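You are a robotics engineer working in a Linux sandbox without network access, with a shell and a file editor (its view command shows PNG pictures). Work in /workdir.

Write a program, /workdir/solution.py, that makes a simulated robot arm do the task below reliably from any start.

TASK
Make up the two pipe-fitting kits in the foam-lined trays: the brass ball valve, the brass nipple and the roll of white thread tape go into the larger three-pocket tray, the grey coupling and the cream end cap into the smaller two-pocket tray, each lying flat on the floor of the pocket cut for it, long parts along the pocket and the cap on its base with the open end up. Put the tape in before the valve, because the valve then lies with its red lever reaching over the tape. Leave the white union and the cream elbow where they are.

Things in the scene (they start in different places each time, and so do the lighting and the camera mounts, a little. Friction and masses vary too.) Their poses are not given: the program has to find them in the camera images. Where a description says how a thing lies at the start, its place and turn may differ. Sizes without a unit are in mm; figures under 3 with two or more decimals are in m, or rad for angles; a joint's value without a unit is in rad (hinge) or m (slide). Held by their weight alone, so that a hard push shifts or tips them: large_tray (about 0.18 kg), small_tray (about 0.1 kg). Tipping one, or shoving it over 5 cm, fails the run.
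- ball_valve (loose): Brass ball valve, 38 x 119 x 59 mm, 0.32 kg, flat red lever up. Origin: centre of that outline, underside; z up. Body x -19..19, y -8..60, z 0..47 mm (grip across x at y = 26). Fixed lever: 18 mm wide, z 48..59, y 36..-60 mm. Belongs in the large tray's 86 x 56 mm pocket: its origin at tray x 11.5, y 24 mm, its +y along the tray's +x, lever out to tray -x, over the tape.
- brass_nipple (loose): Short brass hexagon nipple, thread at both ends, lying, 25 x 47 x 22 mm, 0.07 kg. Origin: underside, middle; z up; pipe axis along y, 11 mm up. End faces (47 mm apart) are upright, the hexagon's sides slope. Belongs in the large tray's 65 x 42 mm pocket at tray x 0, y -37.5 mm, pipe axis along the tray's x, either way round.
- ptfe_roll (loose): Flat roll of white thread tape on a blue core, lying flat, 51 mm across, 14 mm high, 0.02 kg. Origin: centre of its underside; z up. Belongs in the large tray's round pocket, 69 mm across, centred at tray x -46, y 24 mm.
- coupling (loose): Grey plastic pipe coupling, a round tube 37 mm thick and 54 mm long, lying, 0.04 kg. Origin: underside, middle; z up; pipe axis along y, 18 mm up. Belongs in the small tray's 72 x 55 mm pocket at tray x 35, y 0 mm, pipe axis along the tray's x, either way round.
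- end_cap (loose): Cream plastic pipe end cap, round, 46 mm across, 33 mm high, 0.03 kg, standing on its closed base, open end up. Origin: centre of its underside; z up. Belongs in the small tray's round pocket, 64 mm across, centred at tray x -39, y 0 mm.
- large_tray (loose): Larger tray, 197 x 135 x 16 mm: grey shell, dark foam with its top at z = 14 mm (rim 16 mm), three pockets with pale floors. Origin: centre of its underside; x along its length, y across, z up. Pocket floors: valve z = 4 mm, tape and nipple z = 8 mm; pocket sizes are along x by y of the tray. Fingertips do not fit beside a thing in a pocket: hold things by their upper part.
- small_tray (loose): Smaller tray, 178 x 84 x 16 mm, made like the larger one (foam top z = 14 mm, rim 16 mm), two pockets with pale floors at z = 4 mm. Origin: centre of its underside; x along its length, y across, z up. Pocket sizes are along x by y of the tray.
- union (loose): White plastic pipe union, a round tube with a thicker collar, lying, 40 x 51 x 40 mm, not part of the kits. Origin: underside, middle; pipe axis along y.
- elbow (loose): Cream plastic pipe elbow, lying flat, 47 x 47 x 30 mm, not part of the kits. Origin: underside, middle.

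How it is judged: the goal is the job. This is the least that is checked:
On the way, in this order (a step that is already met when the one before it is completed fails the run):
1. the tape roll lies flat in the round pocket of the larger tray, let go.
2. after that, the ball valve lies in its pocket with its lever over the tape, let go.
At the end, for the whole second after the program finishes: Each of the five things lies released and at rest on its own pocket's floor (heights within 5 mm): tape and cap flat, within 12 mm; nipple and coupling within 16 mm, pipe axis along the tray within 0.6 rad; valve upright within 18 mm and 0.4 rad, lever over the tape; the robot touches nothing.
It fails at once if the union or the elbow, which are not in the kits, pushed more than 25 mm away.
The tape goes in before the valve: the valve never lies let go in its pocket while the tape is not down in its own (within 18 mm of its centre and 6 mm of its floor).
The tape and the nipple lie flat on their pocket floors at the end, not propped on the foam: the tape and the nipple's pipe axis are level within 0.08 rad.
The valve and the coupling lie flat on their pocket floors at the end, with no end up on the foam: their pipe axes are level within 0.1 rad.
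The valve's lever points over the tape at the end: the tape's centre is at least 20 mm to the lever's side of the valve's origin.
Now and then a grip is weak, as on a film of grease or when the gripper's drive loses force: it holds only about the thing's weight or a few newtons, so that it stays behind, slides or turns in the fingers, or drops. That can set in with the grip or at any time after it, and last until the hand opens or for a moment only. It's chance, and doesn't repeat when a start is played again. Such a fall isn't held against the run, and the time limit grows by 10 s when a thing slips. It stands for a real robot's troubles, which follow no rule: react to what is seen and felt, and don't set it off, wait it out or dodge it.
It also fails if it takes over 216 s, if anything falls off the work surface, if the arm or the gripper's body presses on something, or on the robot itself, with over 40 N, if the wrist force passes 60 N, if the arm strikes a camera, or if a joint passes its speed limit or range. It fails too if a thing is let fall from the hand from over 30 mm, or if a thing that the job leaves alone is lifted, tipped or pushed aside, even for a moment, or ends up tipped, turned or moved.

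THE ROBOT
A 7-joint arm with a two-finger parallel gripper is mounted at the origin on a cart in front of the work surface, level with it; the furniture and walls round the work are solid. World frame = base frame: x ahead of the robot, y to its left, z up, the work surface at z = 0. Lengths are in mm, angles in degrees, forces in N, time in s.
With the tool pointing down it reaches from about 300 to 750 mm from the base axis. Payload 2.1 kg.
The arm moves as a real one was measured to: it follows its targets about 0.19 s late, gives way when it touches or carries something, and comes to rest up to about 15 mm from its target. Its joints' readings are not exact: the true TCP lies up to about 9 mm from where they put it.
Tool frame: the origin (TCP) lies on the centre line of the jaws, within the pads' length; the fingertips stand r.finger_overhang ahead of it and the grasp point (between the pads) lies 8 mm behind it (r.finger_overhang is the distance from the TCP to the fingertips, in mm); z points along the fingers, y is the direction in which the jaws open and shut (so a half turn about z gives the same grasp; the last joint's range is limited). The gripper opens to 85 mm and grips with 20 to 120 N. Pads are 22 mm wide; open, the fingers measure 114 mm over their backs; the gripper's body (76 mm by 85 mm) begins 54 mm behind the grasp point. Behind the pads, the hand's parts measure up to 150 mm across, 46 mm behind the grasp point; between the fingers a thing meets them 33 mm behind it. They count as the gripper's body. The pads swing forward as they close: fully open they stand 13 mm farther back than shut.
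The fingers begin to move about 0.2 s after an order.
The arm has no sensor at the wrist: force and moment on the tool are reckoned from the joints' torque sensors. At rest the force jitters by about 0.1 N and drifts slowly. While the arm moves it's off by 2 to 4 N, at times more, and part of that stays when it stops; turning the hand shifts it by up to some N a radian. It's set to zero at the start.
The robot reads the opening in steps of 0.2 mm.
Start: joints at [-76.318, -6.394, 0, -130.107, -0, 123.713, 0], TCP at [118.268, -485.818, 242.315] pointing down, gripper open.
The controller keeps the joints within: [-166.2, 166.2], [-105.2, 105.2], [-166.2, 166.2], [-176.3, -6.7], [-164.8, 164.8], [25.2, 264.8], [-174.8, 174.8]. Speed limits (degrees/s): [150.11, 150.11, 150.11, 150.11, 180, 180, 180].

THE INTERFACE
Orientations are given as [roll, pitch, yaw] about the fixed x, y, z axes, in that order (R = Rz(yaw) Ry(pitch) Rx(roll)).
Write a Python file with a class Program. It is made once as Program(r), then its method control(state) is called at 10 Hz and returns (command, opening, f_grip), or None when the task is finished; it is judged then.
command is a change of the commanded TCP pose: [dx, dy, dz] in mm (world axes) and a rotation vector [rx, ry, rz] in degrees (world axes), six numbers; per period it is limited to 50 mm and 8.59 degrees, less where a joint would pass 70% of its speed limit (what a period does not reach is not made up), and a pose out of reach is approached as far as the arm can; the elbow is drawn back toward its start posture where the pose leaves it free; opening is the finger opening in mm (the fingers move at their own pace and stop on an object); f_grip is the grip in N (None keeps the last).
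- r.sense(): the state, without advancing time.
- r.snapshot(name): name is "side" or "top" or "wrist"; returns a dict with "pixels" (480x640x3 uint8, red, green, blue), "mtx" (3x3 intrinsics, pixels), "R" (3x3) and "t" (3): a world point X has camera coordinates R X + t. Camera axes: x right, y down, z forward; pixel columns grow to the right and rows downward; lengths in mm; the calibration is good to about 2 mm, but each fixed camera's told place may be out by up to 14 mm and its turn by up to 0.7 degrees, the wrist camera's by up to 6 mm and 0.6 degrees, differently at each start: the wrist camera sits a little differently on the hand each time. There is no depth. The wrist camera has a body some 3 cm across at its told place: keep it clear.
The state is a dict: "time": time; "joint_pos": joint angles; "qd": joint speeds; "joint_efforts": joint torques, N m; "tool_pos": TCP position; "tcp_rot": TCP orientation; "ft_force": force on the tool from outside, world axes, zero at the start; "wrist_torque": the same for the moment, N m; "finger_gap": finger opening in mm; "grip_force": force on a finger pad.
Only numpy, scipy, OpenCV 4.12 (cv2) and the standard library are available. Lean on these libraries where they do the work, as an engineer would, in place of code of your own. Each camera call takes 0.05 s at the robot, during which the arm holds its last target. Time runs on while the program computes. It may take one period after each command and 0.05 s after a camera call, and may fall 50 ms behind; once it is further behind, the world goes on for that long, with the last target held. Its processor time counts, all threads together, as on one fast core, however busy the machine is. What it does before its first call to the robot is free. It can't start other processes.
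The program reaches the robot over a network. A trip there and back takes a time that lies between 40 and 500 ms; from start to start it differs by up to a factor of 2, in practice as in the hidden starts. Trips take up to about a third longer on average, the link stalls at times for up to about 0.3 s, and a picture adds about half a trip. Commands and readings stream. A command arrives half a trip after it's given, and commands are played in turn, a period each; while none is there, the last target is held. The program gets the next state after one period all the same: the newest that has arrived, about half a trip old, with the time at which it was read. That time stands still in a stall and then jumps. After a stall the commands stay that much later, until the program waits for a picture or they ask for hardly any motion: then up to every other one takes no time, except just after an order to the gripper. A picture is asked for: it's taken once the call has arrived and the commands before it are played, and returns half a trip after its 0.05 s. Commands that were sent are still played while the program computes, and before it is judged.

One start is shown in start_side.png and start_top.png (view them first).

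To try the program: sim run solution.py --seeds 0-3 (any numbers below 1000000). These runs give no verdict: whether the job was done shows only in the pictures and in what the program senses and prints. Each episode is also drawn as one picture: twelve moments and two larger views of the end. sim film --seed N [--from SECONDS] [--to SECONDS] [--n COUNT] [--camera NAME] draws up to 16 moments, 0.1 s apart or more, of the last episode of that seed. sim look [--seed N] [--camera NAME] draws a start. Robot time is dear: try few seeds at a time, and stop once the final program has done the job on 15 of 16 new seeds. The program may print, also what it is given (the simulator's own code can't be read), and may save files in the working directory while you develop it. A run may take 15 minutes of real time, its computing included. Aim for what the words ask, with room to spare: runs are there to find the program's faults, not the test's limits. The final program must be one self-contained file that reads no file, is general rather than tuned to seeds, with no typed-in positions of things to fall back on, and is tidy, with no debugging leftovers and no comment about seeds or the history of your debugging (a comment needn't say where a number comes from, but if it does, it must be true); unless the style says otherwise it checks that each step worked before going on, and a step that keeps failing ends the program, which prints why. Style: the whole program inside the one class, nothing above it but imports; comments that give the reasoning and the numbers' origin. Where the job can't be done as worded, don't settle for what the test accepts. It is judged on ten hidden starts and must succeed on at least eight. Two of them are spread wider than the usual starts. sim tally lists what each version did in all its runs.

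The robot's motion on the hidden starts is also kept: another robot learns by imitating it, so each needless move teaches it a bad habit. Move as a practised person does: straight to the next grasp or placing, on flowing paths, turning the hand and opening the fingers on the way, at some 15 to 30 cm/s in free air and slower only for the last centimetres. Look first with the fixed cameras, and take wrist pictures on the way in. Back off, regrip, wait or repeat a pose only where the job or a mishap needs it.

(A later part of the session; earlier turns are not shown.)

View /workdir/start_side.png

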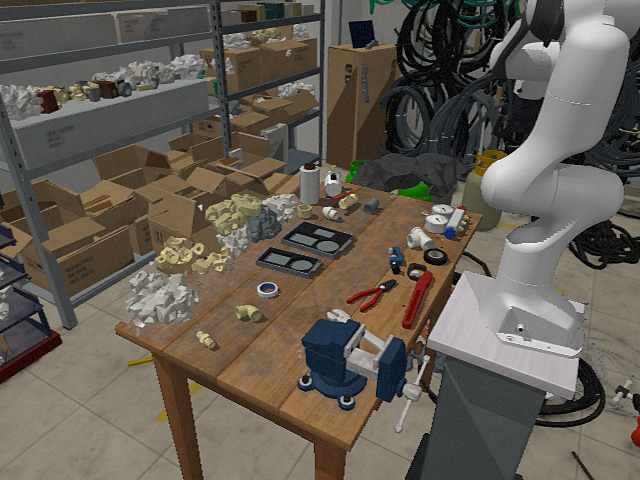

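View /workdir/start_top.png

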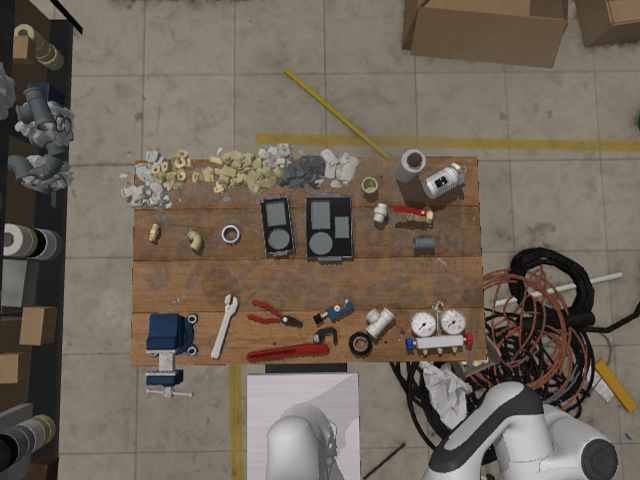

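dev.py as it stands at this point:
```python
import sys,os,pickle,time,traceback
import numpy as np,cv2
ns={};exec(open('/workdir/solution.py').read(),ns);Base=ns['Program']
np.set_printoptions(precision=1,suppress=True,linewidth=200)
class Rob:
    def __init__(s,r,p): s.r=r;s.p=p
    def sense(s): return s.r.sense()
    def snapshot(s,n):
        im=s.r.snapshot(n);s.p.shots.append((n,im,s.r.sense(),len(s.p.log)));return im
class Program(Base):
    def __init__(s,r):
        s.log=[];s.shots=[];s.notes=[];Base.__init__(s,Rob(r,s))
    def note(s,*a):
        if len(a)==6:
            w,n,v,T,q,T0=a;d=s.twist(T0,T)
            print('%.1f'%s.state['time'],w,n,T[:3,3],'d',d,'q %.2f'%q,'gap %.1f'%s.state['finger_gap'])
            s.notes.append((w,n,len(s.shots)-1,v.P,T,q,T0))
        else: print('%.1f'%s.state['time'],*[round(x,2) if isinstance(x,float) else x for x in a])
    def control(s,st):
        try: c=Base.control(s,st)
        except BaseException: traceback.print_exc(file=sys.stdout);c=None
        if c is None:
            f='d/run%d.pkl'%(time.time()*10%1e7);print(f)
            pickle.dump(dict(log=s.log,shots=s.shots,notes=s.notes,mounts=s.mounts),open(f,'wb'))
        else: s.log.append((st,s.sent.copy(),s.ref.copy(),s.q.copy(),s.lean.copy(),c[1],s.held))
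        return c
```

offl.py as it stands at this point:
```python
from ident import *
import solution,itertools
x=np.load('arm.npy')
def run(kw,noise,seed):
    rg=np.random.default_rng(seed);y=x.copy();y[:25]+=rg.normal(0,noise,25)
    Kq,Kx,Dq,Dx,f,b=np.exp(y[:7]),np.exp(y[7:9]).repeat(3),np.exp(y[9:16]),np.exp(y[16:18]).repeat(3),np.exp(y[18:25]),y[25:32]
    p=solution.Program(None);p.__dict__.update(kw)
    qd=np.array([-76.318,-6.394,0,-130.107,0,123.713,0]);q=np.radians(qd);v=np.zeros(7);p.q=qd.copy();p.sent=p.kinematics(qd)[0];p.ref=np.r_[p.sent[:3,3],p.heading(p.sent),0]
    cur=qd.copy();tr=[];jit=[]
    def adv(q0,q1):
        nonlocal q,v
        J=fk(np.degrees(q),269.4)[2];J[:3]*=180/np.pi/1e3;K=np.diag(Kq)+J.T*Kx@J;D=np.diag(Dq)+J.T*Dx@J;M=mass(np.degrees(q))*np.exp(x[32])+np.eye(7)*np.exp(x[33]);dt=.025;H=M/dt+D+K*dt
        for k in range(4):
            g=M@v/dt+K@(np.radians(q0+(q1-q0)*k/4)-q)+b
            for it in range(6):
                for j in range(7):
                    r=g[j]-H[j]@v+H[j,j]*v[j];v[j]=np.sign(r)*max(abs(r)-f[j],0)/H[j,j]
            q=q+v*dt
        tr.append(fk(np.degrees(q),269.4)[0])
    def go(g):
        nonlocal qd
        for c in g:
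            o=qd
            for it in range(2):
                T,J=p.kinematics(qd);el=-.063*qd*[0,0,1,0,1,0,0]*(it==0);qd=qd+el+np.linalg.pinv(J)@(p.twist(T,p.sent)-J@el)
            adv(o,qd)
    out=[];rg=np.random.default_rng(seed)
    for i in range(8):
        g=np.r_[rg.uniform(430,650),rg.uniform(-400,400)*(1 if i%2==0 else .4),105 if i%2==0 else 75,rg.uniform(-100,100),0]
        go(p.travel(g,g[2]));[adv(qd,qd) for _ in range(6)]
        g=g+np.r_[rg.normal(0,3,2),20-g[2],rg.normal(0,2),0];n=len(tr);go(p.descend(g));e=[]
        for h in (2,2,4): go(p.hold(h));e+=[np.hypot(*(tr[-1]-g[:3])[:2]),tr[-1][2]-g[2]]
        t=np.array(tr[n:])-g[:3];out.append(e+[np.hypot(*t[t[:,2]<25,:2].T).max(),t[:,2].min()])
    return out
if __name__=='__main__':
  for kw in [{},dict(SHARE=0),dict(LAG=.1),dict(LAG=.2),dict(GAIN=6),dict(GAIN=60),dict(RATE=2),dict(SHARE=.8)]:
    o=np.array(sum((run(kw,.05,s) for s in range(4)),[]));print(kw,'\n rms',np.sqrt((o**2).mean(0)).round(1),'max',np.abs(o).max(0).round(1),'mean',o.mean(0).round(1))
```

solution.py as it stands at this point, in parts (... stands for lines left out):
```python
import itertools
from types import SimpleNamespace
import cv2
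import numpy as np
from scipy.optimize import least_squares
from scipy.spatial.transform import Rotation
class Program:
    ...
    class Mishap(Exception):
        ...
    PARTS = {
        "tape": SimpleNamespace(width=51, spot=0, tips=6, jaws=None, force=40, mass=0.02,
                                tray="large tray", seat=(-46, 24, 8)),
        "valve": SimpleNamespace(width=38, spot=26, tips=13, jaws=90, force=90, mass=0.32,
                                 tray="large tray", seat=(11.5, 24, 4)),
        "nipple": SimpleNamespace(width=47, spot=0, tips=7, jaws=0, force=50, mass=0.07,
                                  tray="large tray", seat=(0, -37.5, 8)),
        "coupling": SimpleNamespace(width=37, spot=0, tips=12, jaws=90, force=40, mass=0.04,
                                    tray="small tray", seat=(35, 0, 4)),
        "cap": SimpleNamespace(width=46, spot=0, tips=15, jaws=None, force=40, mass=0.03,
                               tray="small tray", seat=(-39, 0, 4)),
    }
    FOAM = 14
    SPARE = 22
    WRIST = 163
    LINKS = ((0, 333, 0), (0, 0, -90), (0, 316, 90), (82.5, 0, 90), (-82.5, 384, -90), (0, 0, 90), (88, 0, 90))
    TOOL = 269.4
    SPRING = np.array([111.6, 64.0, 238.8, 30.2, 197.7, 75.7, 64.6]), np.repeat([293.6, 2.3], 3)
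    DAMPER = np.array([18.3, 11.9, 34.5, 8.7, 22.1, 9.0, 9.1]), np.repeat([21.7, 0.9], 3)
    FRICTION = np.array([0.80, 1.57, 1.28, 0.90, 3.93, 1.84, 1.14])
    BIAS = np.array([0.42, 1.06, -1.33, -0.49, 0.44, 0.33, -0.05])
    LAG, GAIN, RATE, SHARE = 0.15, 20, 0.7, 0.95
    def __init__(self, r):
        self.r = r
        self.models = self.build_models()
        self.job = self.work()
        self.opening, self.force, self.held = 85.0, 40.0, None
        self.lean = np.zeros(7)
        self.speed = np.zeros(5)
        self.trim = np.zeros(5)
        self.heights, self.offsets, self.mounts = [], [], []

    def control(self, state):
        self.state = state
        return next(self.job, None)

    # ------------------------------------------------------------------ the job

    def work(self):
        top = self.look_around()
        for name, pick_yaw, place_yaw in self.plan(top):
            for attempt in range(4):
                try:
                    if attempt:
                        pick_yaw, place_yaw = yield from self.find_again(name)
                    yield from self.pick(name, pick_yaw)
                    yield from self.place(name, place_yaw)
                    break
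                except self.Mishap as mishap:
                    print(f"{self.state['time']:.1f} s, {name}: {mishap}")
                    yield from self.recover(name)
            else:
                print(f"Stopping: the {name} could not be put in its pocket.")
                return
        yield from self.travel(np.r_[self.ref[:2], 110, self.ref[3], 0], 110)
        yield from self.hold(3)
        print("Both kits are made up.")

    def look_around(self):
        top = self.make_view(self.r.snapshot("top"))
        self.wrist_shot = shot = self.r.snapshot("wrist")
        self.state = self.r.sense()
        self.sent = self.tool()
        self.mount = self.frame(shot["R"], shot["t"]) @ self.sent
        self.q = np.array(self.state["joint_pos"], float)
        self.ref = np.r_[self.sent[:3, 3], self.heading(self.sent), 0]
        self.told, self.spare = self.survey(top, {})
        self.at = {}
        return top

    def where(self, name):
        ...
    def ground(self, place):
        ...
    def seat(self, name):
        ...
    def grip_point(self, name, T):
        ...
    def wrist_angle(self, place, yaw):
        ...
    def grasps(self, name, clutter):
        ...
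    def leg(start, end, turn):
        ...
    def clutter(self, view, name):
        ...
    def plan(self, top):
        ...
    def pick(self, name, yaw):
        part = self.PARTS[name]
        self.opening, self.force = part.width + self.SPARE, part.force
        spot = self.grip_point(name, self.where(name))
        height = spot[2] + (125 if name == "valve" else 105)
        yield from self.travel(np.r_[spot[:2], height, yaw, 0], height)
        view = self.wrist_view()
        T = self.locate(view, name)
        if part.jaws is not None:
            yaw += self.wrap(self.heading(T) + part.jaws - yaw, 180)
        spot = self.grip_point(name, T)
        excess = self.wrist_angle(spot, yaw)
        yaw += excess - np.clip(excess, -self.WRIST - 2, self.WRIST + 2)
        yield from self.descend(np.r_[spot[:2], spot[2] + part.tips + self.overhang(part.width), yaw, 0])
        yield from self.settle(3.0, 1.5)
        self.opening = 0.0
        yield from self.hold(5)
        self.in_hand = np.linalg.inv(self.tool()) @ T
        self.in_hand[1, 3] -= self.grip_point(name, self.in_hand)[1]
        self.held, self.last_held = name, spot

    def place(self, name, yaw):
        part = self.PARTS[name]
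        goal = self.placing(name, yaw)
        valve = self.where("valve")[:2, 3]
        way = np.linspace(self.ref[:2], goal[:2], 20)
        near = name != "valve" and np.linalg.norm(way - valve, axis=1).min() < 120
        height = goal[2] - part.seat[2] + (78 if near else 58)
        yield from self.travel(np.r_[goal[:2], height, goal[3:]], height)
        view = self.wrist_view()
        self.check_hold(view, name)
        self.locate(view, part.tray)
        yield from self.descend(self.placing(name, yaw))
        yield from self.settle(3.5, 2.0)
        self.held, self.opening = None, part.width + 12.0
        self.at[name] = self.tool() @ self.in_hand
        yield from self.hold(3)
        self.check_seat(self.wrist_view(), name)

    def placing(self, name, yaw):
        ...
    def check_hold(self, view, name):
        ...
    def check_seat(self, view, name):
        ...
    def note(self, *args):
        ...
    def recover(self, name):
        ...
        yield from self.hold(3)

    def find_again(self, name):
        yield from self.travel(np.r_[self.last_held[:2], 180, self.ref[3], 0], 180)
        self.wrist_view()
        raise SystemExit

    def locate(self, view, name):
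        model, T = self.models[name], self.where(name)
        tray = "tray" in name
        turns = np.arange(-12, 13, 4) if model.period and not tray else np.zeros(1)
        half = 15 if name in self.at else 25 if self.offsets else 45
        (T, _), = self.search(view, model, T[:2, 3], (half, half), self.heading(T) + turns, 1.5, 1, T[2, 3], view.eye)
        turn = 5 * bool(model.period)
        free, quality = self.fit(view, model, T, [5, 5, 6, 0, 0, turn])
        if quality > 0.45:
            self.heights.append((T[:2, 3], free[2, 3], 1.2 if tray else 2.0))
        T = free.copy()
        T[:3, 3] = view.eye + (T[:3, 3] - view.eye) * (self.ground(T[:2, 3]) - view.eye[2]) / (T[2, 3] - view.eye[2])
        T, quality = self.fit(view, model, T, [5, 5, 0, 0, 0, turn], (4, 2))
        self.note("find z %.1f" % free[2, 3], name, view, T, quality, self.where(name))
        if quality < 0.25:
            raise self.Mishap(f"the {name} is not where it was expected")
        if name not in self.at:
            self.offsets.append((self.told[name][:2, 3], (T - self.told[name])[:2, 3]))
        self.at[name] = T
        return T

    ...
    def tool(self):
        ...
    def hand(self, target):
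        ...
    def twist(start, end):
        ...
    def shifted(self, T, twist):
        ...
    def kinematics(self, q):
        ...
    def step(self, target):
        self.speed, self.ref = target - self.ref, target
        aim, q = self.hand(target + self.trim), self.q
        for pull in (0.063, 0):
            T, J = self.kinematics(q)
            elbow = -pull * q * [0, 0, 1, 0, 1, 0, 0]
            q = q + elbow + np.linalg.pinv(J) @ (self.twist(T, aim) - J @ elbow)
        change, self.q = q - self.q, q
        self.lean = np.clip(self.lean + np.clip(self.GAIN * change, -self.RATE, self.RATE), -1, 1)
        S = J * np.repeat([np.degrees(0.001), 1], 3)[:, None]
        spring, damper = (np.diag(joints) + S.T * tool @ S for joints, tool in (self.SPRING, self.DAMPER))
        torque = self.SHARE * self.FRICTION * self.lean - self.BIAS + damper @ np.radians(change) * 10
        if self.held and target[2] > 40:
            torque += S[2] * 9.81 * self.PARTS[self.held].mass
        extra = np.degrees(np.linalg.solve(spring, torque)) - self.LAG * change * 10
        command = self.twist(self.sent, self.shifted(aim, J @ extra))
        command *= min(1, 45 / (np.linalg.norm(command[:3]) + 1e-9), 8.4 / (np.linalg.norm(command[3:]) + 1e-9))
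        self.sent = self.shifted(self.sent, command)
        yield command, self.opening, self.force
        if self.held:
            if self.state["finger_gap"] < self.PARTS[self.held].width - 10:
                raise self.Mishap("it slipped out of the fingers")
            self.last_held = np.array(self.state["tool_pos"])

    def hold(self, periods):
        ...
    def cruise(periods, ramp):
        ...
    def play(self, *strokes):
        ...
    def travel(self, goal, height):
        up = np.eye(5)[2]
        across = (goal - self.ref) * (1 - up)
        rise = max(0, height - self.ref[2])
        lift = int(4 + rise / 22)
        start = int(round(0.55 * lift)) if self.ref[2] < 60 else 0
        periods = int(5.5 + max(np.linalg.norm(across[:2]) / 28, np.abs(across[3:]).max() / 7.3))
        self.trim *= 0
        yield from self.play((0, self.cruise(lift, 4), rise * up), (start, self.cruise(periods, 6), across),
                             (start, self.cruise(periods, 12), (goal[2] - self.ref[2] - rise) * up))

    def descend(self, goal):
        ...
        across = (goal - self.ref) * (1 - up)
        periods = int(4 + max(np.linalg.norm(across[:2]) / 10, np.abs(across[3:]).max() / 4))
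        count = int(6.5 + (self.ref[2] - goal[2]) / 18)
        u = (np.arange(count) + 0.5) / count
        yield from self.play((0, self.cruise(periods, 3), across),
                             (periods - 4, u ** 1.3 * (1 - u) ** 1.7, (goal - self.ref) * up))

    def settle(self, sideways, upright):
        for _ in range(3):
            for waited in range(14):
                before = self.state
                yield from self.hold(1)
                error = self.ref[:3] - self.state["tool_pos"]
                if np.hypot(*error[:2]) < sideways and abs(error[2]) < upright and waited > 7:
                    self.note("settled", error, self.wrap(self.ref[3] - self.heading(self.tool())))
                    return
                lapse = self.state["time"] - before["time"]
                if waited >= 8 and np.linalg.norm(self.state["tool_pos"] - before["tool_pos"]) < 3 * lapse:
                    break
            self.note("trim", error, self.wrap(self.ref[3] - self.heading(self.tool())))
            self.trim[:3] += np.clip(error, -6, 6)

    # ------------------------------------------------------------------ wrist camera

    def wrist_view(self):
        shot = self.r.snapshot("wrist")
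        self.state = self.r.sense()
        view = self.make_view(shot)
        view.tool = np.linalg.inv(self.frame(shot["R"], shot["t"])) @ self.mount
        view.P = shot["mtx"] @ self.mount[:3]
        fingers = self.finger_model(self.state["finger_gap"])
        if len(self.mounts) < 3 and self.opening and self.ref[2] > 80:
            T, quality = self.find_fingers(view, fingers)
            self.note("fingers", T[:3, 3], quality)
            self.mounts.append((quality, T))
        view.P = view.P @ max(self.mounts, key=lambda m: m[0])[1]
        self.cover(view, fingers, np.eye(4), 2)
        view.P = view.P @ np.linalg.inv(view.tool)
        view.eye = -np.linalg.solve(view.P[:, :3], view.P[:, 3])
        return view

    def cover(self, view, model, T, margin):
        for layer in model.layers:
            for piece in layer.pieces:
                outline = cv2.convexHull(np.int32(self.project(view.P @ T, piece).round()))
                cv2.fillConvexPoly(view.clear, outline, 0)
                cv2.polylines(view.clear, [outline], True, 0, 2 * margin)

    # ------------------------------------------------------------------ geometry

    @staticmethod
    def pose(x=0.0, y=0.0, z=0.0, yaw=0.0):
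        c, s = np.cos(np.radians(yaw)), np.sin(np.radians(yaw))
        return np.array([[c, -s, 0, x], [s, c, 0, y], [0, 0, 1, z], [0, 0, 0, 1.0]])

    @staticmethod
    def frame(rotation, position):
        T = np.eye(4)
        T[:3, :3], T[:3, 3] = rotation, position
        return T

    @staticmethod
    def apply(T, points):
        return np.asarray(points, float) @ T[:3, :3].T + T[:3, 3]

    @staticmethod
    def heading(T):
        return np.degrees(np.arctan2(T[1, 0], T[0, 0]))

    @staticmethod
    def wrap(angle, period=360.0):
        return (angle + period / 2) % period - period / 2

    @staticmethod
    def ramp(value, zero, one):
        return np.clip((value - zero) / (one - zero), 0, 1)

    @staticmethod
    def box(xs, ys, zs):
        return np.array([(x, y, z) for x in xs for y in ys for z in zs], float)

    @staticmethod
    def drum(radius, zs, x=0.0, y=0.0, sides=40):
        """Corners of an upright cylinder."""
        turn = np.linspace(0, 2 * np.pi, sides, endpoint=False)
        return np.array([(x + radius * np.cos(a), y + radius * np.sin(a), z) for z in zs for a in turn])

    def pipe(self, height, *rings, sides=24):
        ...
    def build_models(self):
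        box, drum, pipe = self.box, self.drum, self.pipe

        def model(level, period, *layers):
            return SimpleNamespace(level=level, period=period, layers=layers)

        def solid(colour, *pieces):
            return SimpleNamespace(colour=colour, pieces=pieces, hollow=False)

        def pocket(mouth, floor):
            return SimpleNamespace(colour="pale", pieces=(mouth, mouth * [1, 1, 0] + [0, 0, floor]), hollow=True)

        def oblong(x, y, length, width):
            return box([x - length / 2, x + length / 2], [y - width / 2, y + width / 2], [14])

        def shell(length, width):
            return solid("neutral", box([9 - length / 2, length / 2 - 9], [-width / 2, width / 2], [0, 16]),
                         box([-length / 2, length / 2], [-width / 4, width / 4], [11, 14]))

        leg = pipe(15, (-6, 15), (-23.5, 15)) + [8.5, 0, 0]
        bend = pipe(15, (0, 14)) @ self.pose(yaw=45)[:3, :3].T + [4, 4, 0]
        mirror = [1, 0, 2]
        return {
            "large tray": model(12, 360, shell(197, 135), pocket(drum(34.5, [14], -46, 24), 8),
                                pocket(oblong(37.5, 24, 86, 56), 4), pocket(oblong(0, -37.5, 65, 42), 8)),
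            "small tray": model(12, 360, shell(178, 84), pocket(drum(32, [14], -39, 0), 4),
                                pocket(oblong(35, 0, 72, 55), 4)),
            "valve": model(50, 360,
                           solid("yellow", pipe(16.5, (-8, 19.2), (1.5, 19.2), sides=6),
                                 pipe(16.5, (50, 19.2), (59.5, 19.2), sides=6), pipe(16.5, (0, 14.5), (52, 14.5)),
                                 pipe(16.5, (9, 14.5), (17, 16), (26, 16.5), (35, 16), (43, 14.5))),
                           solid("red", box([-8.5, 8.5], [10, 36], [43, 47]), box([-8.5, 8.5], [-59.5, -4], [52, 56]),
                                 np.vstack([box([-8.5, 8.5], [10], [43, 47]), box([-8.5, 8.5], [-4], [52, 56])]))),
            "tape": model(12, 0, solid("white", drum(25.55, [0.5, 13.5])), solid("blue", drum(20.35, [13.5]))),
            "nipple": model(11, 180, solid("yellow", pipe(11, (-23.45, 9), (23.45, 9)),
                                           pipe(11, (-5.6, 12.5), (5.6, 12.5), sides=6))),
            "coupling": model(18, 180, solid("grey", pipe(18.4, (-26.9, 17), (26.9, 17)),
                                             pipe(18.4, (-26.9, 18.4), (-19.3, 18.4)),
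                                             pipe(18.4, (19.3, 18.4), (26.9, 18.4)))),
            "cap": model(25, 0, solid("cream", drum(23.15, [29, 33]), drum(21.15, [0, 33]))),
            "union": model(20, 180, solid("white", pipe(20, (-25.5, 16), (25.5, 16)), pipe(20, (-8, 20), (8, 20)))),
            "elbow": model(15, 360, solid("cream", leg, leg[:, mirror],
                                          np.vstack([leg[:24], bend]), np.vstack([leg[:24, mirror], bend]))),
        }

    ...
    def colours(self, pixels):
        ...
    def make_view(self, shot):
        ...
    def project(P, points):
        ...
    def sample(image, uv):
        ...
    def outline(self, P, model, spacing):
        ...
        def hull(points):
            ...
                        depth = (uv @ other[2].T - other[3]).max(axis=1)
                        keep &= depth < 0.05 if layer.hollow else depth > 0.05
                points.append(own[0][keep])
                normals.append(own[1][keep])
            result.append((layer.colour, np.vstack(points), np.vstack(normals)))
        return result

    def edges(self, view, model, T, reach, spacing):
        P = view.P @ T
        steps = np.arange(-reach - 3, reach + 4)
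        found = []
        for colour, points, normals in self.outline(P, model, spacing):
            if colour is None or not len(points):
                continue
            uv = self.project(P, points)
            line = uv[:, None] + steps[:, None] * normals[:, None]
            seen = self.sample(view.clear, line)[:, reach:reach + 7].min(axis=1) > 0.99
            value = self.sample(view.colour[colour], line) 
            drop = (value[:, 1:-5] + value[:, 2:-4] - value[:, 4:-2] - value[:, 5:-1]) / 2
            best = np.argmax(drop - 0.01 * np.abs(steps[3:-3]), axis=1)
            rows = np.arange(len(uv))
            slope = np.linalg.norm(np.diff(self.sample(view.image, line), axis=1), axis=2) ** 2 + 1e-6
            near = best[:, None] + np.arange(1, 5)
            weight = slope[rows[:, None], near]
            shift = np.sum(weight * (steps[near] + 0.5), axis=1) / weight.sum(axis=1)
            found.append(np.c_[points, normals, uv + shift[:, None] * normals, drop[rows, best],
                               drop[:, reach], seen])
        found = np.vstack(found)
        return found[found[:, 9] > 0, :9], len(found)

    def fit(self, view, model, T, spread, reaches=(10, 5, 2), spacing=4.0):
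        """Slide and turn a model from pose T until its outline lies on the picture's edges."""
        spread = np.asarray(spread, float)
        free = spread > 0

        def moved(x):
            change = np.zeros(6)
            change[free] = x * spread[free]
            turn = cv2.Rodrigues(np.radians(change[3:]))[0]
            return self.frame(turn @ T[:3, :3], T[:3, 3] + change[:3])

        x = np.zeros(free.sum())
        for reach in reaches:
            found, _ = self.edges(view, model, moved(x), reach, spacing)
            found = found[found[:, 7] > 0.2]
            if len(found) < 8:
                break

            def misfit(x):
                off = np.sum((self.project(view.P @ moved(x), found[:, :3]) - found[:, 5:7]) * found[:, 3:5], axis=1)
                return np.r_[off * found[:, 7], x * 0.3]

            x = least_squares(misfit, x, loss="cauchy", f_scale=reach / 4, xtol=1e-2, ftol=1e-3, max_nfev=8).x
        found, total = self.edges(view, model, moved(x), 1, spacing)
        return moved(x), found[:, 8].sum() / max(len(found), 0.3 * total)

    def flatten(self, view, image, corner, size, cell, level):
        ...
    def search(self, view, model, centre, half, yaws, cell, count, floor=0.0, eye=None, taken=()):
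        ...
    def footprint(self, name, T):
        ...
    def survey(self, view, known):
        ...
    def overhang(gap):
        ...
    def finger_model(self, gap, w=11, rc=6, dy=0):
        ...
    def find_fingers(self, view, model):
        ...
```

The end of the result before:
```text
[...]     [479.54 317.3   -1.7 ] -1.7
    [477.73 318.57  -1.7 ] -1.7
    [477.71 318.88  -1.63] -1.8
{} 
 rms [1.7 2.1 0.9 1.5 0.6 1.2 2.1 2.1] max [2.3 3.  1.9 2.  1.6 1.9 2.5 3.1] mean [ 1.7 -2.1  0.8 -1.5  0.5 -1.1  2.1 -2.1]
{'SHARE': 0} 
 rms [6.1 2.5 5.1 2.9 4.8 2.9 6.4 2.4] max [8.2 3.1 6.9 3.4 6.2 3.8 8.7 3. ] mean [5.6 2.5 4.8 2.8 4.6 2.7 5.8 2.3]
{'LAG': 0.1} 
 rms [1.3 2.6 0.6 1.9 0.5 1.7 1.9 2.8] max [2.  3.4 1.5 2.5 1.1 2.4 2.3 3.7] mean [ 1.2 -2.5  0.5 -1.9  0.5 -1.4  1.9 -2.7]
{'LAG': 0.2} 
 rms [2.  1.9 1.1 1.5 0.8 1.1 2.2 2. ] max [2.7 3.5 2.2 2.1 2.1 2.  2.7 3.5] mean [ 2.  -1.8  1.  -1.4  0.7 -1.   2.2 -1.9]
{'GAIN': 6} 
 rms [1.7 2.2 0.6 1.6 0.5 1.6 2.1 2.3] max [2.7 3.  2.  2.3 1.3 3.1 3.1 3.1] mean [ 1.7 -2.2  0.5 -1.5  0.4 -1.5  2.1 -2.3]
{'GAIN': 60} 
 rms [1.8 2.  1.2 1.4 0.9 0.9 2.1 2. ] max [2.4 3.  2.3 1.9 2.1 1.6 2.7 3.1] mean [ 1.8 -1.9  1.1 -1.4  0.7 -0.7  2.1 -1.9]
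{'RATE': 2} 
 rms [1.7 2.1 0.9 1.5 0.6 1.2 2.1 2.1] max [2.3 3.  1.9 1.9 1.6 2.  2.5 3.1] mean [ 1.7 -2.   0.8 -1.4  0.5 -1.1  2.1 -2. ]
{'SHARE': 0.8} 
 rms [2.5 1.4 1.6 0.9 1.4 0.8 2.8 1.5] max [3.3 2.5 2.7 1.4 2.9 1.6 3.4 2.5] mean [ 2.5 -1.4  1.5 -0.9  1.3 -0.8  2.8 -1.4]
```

```bash
cd /workdir; python3 - <<'E'
s=open('solution.py').read()
s=s.replace("        change, self.q = q - self.q, q\n","        change, self.q = q - self.q, q\n        gain, self.change = change - self.change, change\n")
s=s.replace("- self.LAG * change * 10","- self.LAG * change * 10 + self.ACC * gain * 100").replace("    LAG, GAIN","    ACC = 0.005\n    LAG, GAIN").replace("self.lean = np.zeros(7)","self.lean, self.change = np.zeros(7), np.zeros(7)")
open('solution.py','w').write(s)
s=open('offl.py').read()
s=s.replace("[{},dict(SHARE=0),dict(LAG=.1),dict(LAG=.2),dict(GAIN=6),dict(GAIN=60),dict(RATE=2),dict(SHARE=.8)]","[dict(LAG=l,ACC=a,SHARE=s) for l in (.08,.15) for a in (0,.005,.01,.015) for s in (.92,)]")
open('offl.py','w').write(s)
E
OMP_NUM_THREADS=1 python3 offl.py
```

```text
{'LAG': 0.08, 'ACC': 0, 'SHARE': 0.92} 
 rms [1.2 2.7 0.6 2.1 0.5 1.8 2.1 3.1] max [1.9 3.7 1.4 2.7 1.  2.6 2.4 3.8] mean [ 1.1 -2.7  0.5 -2.1  0.5 -1.6  2.1 -3.1]
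{'LAG': 0.08, 'ACC': 0.005, 'SHARE': 0.92} 
 rms [1.2 1.4 0.8 1.2 0.6 1.  1.8 1.6] max [1.8 2.6 1.7 1.7 1.3 1.5 2.2 2.6] mean [ 1.2 -1.4  0.7 -1.1  0.5 -0.9  1.8 -1.6]
{'LAG': 0.08, 'ACC': 0.01, 'SHARE': 0.92} 
 rms [1.1 0.3 0.8 0.3 0.7 0.3 1.6 0.5] max [1.6 1.3 1.4 0.8 1.5 1.  2.  1.3] mean [ 1.  -0.   0.7 -0.   0.7 -0.1  1.6 -0.3]
{'LAG': 0.08, 'ACC': 0.015, 'SHARE': 0.92} 
 rms [0.8 1.3 0.5 1.2 0.5 0.9 1.5 0.9] max [1.3 1.8 0.9 1.9 0.9 1.7 2.2 1.7] mean [0.8 1.3 0.4 1.1 0.4 0.8 1.4 0.8]
{'LAG': 0.15, 'ACC': 0, 'SHARE': 0.92} 
 rms [1.9 2.  1.  1.4 0.7 1.1 2.2 2. ] max [2.5 2.9 2.1 1.8 1.8 1.8 2.7 3. ] mean [ 1.9 -1.9  0.9 -1.3  0.6 -1.   2.2 -1.9]
{'LAG': 0.15, 'ACC': 0.005, 'SHARE': 0.92} 
 rms [1.8 0.8 1.2 0.6 1.  0.6 2.  0.9] max [2.2 1.8 2.1 1.  2.2 1.1 2.5 1.8] mean [ 1.7 -0.7  1.1 -0.6  0.9 -0.5  2.  -0.9]
{'LAG': 0.15, 'ACC': 0.01, 'SHARE': 0.92} 
 rms [1.5 0.7 1.1 0.5 1.  0.3 1.8 0.4] max [2.1 1.5 1.6 1.  1.7 0.6 2.3 0.9] mean [ 1.5  0.5  1.   0.2  0.9  0.   1.8 -0.1]
{'LAG': 0.15, 'ACC': 0.015, 'SHARE': 0.92} 
 rms [1.3 1.8 1.  1.2 0.8 0.8 1.6 0.8] max [1.9 2.9 1.6 2.4 1.5 1.6 2.4 1.6] mean [1.3 1.6 0.9 0.8 0.8 0.6 1.6 0.5]
```

```bash
cd /workdir; python3 - <<'E'
s=open('solution.py').read()
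def rep(a,b,new):
    global s
    i=s.index(a);j=s.index(b,i);s=s[:i]+new+s[j:]
def sub(a,b):
    global s
    assert a in s,a
    s=s.replace(a,b)
sub("    ACC = 0.005\n    LAG, GAIN, RATE, SHARE = 0.15, 20, 0.7, 0.95","    ACC = 0.009\n    LAG, GAIN, RATE, SHARE = 0.12, 20, 0.7, 0.92")
rep('            "valve": model','            "tape": model','''            "valve": model(50, 360,
                           solid("yellow", *map(leaning, (
                               pipe(17.2, (-7.5, 18.9), (3.7, 18.9), sides=6), pipe(17.2, (3, 14), (49, 14)),
                               pipe(17.2, (48.5, 18.9), (59.7, 18.9), sides=6),
                               pipe(17.2, (9, 14), (17, 17.3), (26, 18.5), (35, 17.3), (43, 14))))),
                           solid("red", *map(leaning, (np.vstack([lever(36, 48.3), lever(10.7, 48.3)]),
                                                       np.vstack([lever(10.7, 48.3), lever(-6, 54.7)]),
                                                       np.vstack([lever(-6, 54.7), lever(-59.5, 54.7)]))))),
''')
sub("        leg = pipe(",'''        def lever(y, z):
            return box([-8.25, 8.25], [y], [z, z + 3.7])

        def leaning(points):
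            return Rotation.from_euler("y", -6.2, degrees=True).apply(points - [0, 0, 17.2]) + [0, 0, 17.2]

        leg = pipe(''')
rep("    def work","    def look_around",'''    def work(self):
        top = self.look_around()
        for name, pick_yaw, place_yaw in self.plan(top):
            for attempt in range(5):
                try:
                    if attempt:
                        view = yield from self.find_again(name)
                        if self.seated(name):
                            break
                        pick_yaw, place_yaw = self.regrasp(view, name)
                    yield from self.pick(name, pick_yaw)
                    yield from self.place(name, place_yaw)
                    break
                except self.Mishap as mishap:
                    print(f"{self.state['time']:.1f} s, {name}: {mishap}")
                    yield from self.recover(name)
            else:
                print(f"Stopping: the {name} could not be put in its pocket.")
                return
        yield from self.travel(np.r_[self.ref[:2], 110, self.ref[3], 0], 110)
        yield from self.hold(3)
        print("Both kits are made up.")

''')
rep("        yield from self.descend(np.r_[spot","    def place(",'''        tips = spot[2] + part.tips
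        if self.on_tray(spot):
            tips = max(tips, self.ground(spot[:2]) + self.FOAM + 1)
        yield from self.descend(np.r_[spot[:2], tips + self.overhang(part.width), yaw, 0])
        if not (yield from self.arrive(4.0, 7.0)):
            raise self.Mishap("the fingers did not get down beside it")
        self.opening = 0.0
        yield from self.hold(5)
        self.in_hand = np.linalg.inv(self.tool()) @ T
        self.in_hand[1, 3] -= self.grip_point(name, self.in_hand)[1]
        self.held = name

    def on_tray(self, spot):
        return any(cv2.pointPolygonTest(self.footprint(tray, self.where(tray)), tuple(spot[:2]), False) > 0
                   for tray in ("large tray", "small tray"))

''')
sub("        spot = self.grip_point(name, self.where(name))\n","        self.last_seen = spot = self.grip_point(name, self.where(name))\n")
sub("self.last_held = np.array","self.last_seen = np.array")
rep("        yield from self.travel(np.r_[goal[:2], height, goal[3:]]","    def locate(",'''        for _ in range(3):
            yield from self.travel(np.r_[goal[:2], height, goal[3], 0], height)
            view = self.wrist_view()
            self.check_hold(view, name)
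            self.locate(view, part.tray)
            yield from self.descend(self.placing(name, yaw))
            if (yield from self.arrive(4.0, 4.0)):
                break
        self.held, self.opening = None, part.width + 10.0
        yield from self.hold(3)
        view = self.wrist_view()
        T, quality = self.fit(view, self.models[name], view.tool @ self.in_hand, [4, 4, 2, 2, 2, 3], soft=True)
        self.note("seat", name, view, T, quality, self.seat(name))
        self.at[name] = T
        if quality < 0.3 or not self.seated(name):
            raise self.Mishap("it is not seen lying in its pocket")

    def seated(self, name):
        off = np.linalg.inv(self.seat(name)) @ self.at[name]
        shift = self.grip_point(name, off) - self.grip_point(name, np.eye(4))
        period = self.models[name].period
        tilt = np.degrees(np.arcsin(abs(off[2, 1]) if period == 180 else np.hypot(*off[:2, 2])))
        return (np.hypot(*shift[:2]) < (12 if period else 10) and abs(shift[2]) < 5 and tilt < 10
                and (not period or abs(self.wrap(self.heading(off), period)) < 18))

    def placing(self, name, yaw):
        part, seat = self.PARTS[name], self.seat(name)
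        pitch = np.degrees(np.arctan2(-self.in_hand[0, 2], -self.in_hand[2, 2]))
        if abs(pitch) < 6 or name == "nipple":
            pitch = 0
        pitch = np.clip(pitch, -35, 35)
        if part.jaws is not None:
            yaw += self.wrap(self.heading(seat) - self.heading(self.hand([0, 0, 0, yaw, pitch]) @ self.in_hand), 180)
        hand = self.hand([0, 0, 0, yaw, pitch])
        middle = [0, part.spot, 11]
        position = self.apply(seat, middle) - self.apply(hand @ self.in_hand, middle)
        tips = self.apply(hand, self.box([-6, 6], [0], [self.overhang(part.width) - 6]))[:, 2].min() - 6
        position[2] = max(position[2], seat[2, 3] - part.seat[2] + self.FOAM + 0.5 - tips)
        return np.r_[position, yaw, pitch]

    def check_hold(self, view, name):
        model = self.models[name]
        hand = SimpleNamespace(**{**vars(view), "P": view.P @ view.tool})
        spread = [4, 1, 2, 1, 4 * (name != "nipple"), 3 * (name == "valve")]
        T, quality = self.fit(hand, model, self.in_hand, spread, soft=True)
        self.note("hold", name, hand, T, quality, self.in_hand)
        if quality > 0.35:
            self.in_hand = T
        self.cover(view, model, view.tool @ self.in_hand, 6)

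    def note(self, *args):
        pass

    def recover(self, name):
        self.held = None
        for _ in range(4):
            yield from self.step(self.ref + 0.6 * self.speed)

    def find_again(self, name):
        model = self.models[name]
        self.opening = self.PARTS[name].width + self.SPARE
        yield from self.travel(np.r_[self.last_seen[:2], 150, self.ref[3], 0], max(150, self.ref[2]))
        view = self.wrist_view()
        taken = [self.footprint(other, self.where(other)) for other in self.told if other != name and "tray" not in other]
        fits = [self.fit(view, model, T, [6, 6, 6, 5, 5, 6], soft=True) for T, _ in
                self.search(view, model, self.last_seen, (120, 120), np.arange(0, model.period or 1, 10), 2.5, 3,
                            self.ground(self.last_seen[:2]), view.eye, taken)]
        T, quality = max(fits, key=lambda fit: fit[1])
        self.note("again", name, view, T, quality, self.where(name))
        if quality < 0.4:
            raise self.Mishap("it is not to be seen")
        self.at[name] = T
        self.fallen.add(name)
        return view

    def regrasp(self, view, name):
        options = self.grasps(name, self.clutter(view, name))
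        return options[np.argmin(options[:, 2] + np.abs(options[:, 0] - self.ref[3]) / 50), :2]

''')
sub("        free, quality = self.fit(view, model, T, [5, 5, 6, 0, 0, turn])\n",'''        if name in self.fallen:
            self.at[name], quality = self.fit(view, model, self.frame(self.at[name][:3, :3], T[:3, 3]),
                                              [5, 5, 6, 3, 3, turn], soft=True)
            self.note("refind", name, view, self.at[name], quality, T)
            if quality < 0.3:
                raise self.Mishap(f"the {name} is not where it was expected")
            return self.at[name]
        free, quality = self.fit(view, model, T, [5, 5, 6, 0, 0, turn])
''')
sub("        self.at = {}\n","        self.at, self.fallen = {}, set()\n")
sub("        self.trim = np.zeros(5)\n","");sub("target + self.trim","target");sub("        self.trim *= 0\n","")
rep("    def settle(","    # ------------------------------------------------------------------ wrist",'''    def arrive(self, sideways, above):
        goal = self.ref[:3].copy()
        for _ in range(2):
            for waited in range(20):
                before = self.state
                yield from self.hold(1)
                error = self.state["tool_pos"] - goal
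                lapse = self.state["time"] - before["time"]
                still = np.linalg.norm(self.state["tool_pos"] - before["tool_pos"]) < 4 * lapse
                if np.hypot(*error[:2]) < sideways and -3 < error[2] < (3 if still else above):
                    self.note("arrived", waited, error)
                    return True
                if still and waited >= 8:
                    break
            self.note("trim", error)
            if np.abs(error).max() > 10:
                break
            yield from self.play((0, self.cruise(4, 2), np.r_[-error, 0, 0]))
        return False

''')
sub("def edges(self, view, model, T, reach, spacing):","def edges(self, view, model, T, reach, spacing, soft=False):")
rep("            value = self.sample(view.colour[colour], line)","            best = np.argmax",'''            value, pixels = self.sample(view.colour[colour], line), self.sample(view.image, line)
            inside = (value[:, 1:-5] + value[:, 2:-4]) / 2
            drop = inside - (value[:, 4:-2] + value[:, 5:-1]) / 2
            if soft:
                light = np.log(pixels.sum(axis=2) + 30)
                drop = np.maximum(drop, 0.6 * inside * self.ramp(np.abs(light[:, 2:-4] - light[:, 4:-2]), 0.02, 0.15))
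''')
sub("np.diff(self.sample(view.image, line), axis=1)","np.diff(pixels, axis=1)")
sub("reaches=(10, 5, 2), spacing=4.0):","reaches=(12, 6, 2), spacing=4.0, soft=False):")
sub("moved(x), reach, spacing)","moved(x), reach, spacing, soft)");sub("moved(x), 1, spacing)","moved(x), 1, spacing, soft)")
open('solution.py','w').write(s)
E
sim run dev.py --seeds 1-3
```

```text
seed 1: ran (52.92 s, 0.62 s of it while the program computed)
  peaks (forces smoothed over 0.04 s; joint_speed as a share of its limit): {'wrist_N': 13.93, 'joint_speed': 0.38}
  printed:
    4.0 fingers [ 3.2  4.2 -1. ] 0.8
    4.0 find z -2.1 coupling [ 470.6 -347.4   -1.8] d [  8.3 -27.5  -0.    0.    0.    1.7] q 0.79 gap 59.0
    5.8 arrived 3 [-0.2  2.5  3.4]
    9.5 hold coupling [-0.6 -0.3 21.8] d [-1.2 -0.3  0.2  0.8  0.2  0. ] q 0.75 gap 35.0
    9.5 find z -3.7 small tray [572.4 148.1  -3.3] d [ 6.3  4.2 -0.   0.   0.   0.4] q 0.74 gap 35.0
    11.0 arrived 4 [-1.2 -0.5  1.2]
    11.9 seat coupling [607.5 147.9   2. ] d [ 0.1  1.2  1.4  3.7 -0.6  0. ] q 0.56 gap 47.0
    14.1 fingers [ 3.1  4.2 -1.3] 0.79
    14.1 find z -2.0 cap [532.2 287.7  -2.9] d [5.  3.3 0.  0.  0.  0. ] q 0.93 gap 67.9
    15.4 arrived 3 [-0.9 -0.2  3.9]
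    17.9 hold cap [-1.6  0.  22.1] d [-1.7  0.  -1.7  0.4  2.4 -0. ] q 0.82 gap 44.3
    17.9 find z -2.3 small tray [573.1 148.8  -2.7] d [0.7 0.7 0.6 0.  0.  0.1] q 0.78 gap 44.3
    19.2 arrived 3 [-1.   0.8  3. ]
    20.1 seat cap [534.8 151.2   2.7] d [ 0.7  0.9  1.5 -1.3 -0.3 92.3] q 0.80 gap 56.1
    22.6 fingers [ 3.2  4.2 -1.2] 0.86
    22.6 find z -2.0 nipple [470.4 362.9  -2.4] d [-1.4  1.6  0.   0.   0.  -1.4] q 0.85 gap 68.9
    24.1 arrived 3 [-1.5  0.1  3.3]
    27.6 hold nipple [-0.7  0.1 14.1] d [-1.3  0.1 -1.5  0.1  0.  -0. ] q 0.72 gap 46.6
    27.6 find z -1.9 large tray [514.2 -12.6  -2.3] d [-2.6 -1.3  0.   0.   0.   0.4] q 0.67 gap 46.6
    29.0 arrived 3 [-1.8 -0.8  2. ]
    30.0 seat nipple [521.9 -48.6   6.8] d [ -0.8   0.5   1.2  -0.4   2.5 179.9] q 0.78 gap 56.9
    32.3 find z -2.2 tape [ 522.5 -268.1   -2.2] d [-1.4  0.1  0.   0.   0.   0. ] q 0.98 gap 73.1
    33.8 arrived 3 [-2.   0.2  3.1]
    36.7 hold tape [-0.7 -0.1 13.1] d [ 0.9 -0.1 -0.3  0.1 -1.6  0. ] q 0.82 gap 48.2
    36.7 find z -0.4 large tray [515.  -10.6  -1.9] d [0.8 2.  0.5 0.  0.  0.1] q 0.67 gap 48.2
    38.0 arrived 3 [-1.1  1.3  3.5]
    39.0 seat tape [464.3   2.7   6.6] d [-0.4  0.5  0.5 -1.  -0.2 77.7] q 0.73 gap 61.1
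    42.1 find z -3.6 valve [538.8 422.7  -2.4] d [ 1.   0.7 -0.   0.   0.  -0.5] q 0.81 gap 60.0
    43.7 arrived 3 [-1.8 -1.7  2.4]
    47.7 hold valve [-26.6  -0.6  22.3] d [ 1.  -0.7  0.5  1.   0.3  0.2] q 0.70 gap 33.9
    47.7 find z -0.7 large tray [517.2 -14.4  -1.7] d [ 2.2 -3.8  0.2  0.   0.  -0.5] q 0.51 gap 33.9
    49.1 arrived 3 [-1.6 -2.4  0.9]
    50.0 seat valve [523.   11.    2.3] d [-0.1 -0.6 -0.   2.4 -1.5 -0.2] q 0.79 gap 48.0
    Both kits are made up.
    d/run2196073.pkl
seed 2: ran (67.12 s, 0.67 s of it while the program computed)
  peaks (forces smoothed over 0.04 s; joint_speed as a share of its limit): {'wrist_N': 28.7, 'joint_speed': 0.42}
  printed:
    4.5 fingers [ 5.2 -0.7  0.5] 0.64
    4.5 find z -1.3 nipple [ 551.5 -103.6   -1.1] d [ -9.6 -10.3  -0.    0.    0.    2.8] q 0.86 gap 68.9
    6.1 arrived 3 [-1.6  2.2  2.8]
    8.5 hold nipple [-0.4 -0.5 15.4] d [-0.9 -0.5  0.1 -0.4  0.  -0. ] q 0.73 gap 45.5
    8.5 find z -1.0 large tray [500.9  67.4  -1. ] d [0.9 1.6 0.  0.  0.  0.7] q 0.66 gap 45.5
    9.8 arrived 3 [-2.5  1.3  0.3]
    10.7 seat nipple [492.5  30.7   7.1] d [  -1.     0.1    0.2    2.8    3.2 -179.3] q 0.78 gap 56.9
    13.6 fingers [ 5.3 -0.7  0.6] 0.71
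    13.6 find z -1.8 coupling [473.2 417.9  -1.3] d [ 4.2 -1.7  0.   0.   0.   0.8] q 0.89 gap 59.0
    15.0 arrived 2 [-2.1 -1.6  6.1]
    19.3 hold coupling [-2.  -0.2 24.2] d [ 0.4 -0.2  2.9  0.6 -0.2  0. ] q 0.76 gap 35.2
    19.3 find z -2.4 small tray [ 557.7 -205.1   -1.8] d [-1.6 -0.7 -0.   0.   0.   0.8] q 0.88 gap 35.2
    20.7 arrived 3 [-1.1  0.1  1.5]
    21.6 seat coupling [ 591.1 -212.2    2.8] d [  -0.9    0.3    0.6    0.1    0.5 -179.2] q 0.57 gap 47.0
    23.6 fingers [ 5.4 -0.8  0.7] 0.84
    23.6 find z -2.1 tape [ 568.8 -357.2   -1.9] d [-2.9  0.2 -0.   0.   0.   0. ] q 0.96 gap 73.1
    25.1 arrived 3 [-0.6  0.6  3.2]
    28.7 hold tape [ 0.  -0.  13.7] d [-0.9 -0.   0.1 -0.5 -0.2  0. ] q 0.74 gap 48.2
    28.7 find z -2.1 large tray [502.2  69.   -1.6] d [ 1.3  1.6 -0.6  0.   0.   0.3] q 0.84 gap 48.2
    30.0 arrived 3 [-0.9  0.6  2.1]
    30.9 seat tape [461.6 100.8   6.5] d [ -0.   -0.6   0.2  -0.2  -0.2 101.1] q 0.75 gap 61.1
    33.0 find z -1.0 valve [611.2 165.7  -1.5] d [ 1.6 -1.4 -0.   0.   0.   1.1] q 0.82 gap 60.0
    34.6 arrived 3 [-1.1  0.2  2.2]
    39.0 hold valve [24.7  0.5 22.6] d [-2.   0.4 -0.  -1.2  1.6  0.2] q 0.67 gap 33.7
    39.0 find z -1.3 large tray [519.2  62.9  -1.6] d [17.1 -6.1  0.1  0.   0.  -0. ] q 0.38 gap 33.7
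    40.9 trim [-1.3  1.3  9.4]
    42.2 trim [0.1 0.7 8.6]
    44.2 hold valve [24.9  0.3 22.8] d [ 0.2 -0.2  0.3  0.3  0.1 -0.2] q 0.69 gap 33.7
    44.2 find z -1.0 large tray [523.1  62.7  -1.6] d [ 3.9 -0.2 -0.   0.   0.  -0.8] q 0.34 gap 33.7
    46.3 trim [-1.5  1.5  9.3]
    47.6 trim [-0.2  1.2  8.5]
    49.6 hold valve [24.9  0.7 22.7] d [-0.   0.4 -0.2 -0.6  0.   0.4] q 0.66 gap 33.7
    49.6 find z -0.9 large tray [528.   63.3  -1.6] d [ 4.9  0.6  0.   0.   0.  -0.9] q 0.33 gap 33.7
    51.7 trim [-1.8 -1.1  9.5]
    53.0 trim [-0.6 -0.9  8.7]
    54.2 seat valve [545.5  84.8   3. ] d [ 0.9  0.7  0.6  3.  -9.4 -0.9] q 0.70 gap 48.0
    56.6 find z -1.2 cap [483.2 330.7  -1.5] d [-1.7  1.3  0.   0.   0.   0. ] q 0.95 gap 67.9
    58.0 arrived 2 [-2.1  0.1  6.7]
    61.9 hold cap [ 0.1 -0.1 23.3] d [ 1.9 -0.1  0.1  1.   1.8  0. ] q 0.79 gap 44.3
    61.9 find z -1.6 small tray [ 557.1 -203.9   -1.8] d [-0.6  1.2  0.1  0.   0.  -0. ] q 0.82 gap 44.3
    63.4 arrived 3 [-2.6 -0.   1.3]
    64.2 seat cap [ 518.5 -194.5    3.1] d [ -0.5   1.2   0.9   0.7   0.9 102. ] q 0.64 gap 56.1
    Both kits are made up.
    d/run2196568.pkl
seed 3: ran (52.66 s, 0.51 s of it while the program computed)
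  peaks (forces smoothed over 0.04 s; joint_speed as a share of its limit): {'wrist_N': 14.1, 'joint_speed': 0.54}
  printed:
    4.3 fingers [ 0.6 -0.  -2.4] 0.8
    4.3 find z -1.6 cap [ 476.6 -352.3   -1.4] d [-3.3  2.8 -0.   0.   0.   0. ] q 0.95 gap 68.1
    5.9 arrived 4 [0.4 2.1 2.6]
    9.5 hold cap [-0.9  0.3 23.7] d [-1.3  0.3 -0.2 -0.4  1.6 -0. ] q 0.79 gap 44.9
    9.5 find z -1.7 small tray [512.8 105.1  -1.6] d [ 6.6  3.2 -0.   0.   0.  -0.1] q 0.84 gap 44.9
    10.9 arrived 4 [-1.6  0.7  1.7]
    11.9 seat cap [475.  111.1   3. ] d [  0.6  -0.5   0.6  -1.5   0.5 113.4] q 0.79 gap 56.1
    14.0 fingers [ 0.5 -0.  -2.7] 0.7
    14.0 find z -1.6 coupling [504.3 239.6  -1.6] d [ 3.4 -1.1 -0.   0.   0.  -0.8] q 0.96 gap 59.0
    15.6 arrived 3 [-1.9 -0.2  6.1]
    18.5 hold coupling [-2.6  0.2 21.4] d [-2.2  0.2  0.  -0.7  0.6  0. ] q 0.72 gap 35.0
    18.5 find z -2.3 small tray [513.2 103.5  -1.9] d [ 0.3 -1.6 -0.3  0.   0.   0.1] q 0.84 gap 35.0
    19.9 arrived 4 [-1.2  0.6  1.4]
    20.9 seat coupling [547.7  97.8   2.5] d [  -0.     0.1    0.4    0.8   -0.6 -180. ] q 0.54 gap 47.0
    22.9 fingers [ 0.4 -0.  -2.9] 0.76
    22.9 find z -0.8 nipple [598.8 192.5  -1.7] d [ 1.2 -3.1 -0.   0.   0.   3.7] q 0.88 gap 68.9
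    24.4 arrived 3 [-1.2  0.8  6. ]
    28.0 hold nipple [-1.5 -0.4 14.3] d [-2.1 -0.4 -1.4  1.2 -0.  -0. ] q 0.82 gap 45.5
    28.0 find z -1.2 large tray [525.5 -54.1  -1.5] d [-2.9 -1.1  0.   0.   0.   0. ] q 0.61 gap 45.5
    29.4 arrived 4 [-2.2 -1.5  1.4]
    30.4 seat nipple [527.3 -92.6   7.3] d [ 0.2 -1.1  0.9 -1.8 -1.5  0.2] q 0.77 gap 56.9
    32.7 find z -0.9 tape [ 643.9 -224.    -1.4] d [-3.3 -1.6 -0.   0.   0.   0. ] q 0.97 gap 73.1
    34.2 arrived 3 [-1.8 -0.3  5.6]
    37.1 hold tape [-2.7 -0.  13.4] d [-2.6 -0.   0.2  0.   1.1 -0. ] q 0.85 gap 48.4
    37.1 find z -0.2 large tray [526.3 -52.2  -1.2] d [0.8 1.8 0.4 0.  0.  0. ] q 0.66 gap 48.4
    38.5 arrived 4 [-1.4  1.2  1.1]
    39.5 seat tape [478.1 -29.3   6.8] d [-1.2  1.  -0.  -0.9  0.7 88.7] q 0.80 gap 61.1
    42.4 find z -1.8 valve [641.6 314.   -1.4] d [ 2.6 -1.5  0.   0.   0.  -1.5] q 0.60 gap 60.0
    44.0 arrived 3 [-2.2 -1.9  6.7]
    47.4 hold valve [-29.2  -0.7  23.7] d [-1.1 -0.8  1.8  0.4  1.9  0.9] q 0.76 gap 33.7
    47.4 find z -0.4 large tray [527.4 -53.3  -1.1] d [ 1.  -1.1  0.1  0.   0.  -0.2] q 0.68 gap 33.7
    48.7 arrived 3 [-3.3  1.2 -0.5]
    49.7 seat valve [537.4 -28.    1.6] d [-0.5  0.9 -1.3 -1.1 -1.8 -0.3] q 0.77 gap 48.0
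    Both kits are made up.
    d/run2196085.pkl
seed 1 drawn, picture: /workdir/pics/film_6_1.png
seed 2 drawn, picture: /workdir/pics/film_6_2.png
seed 3 drawn, picture: /workdir/pics/film_6_3.png
3 run
```

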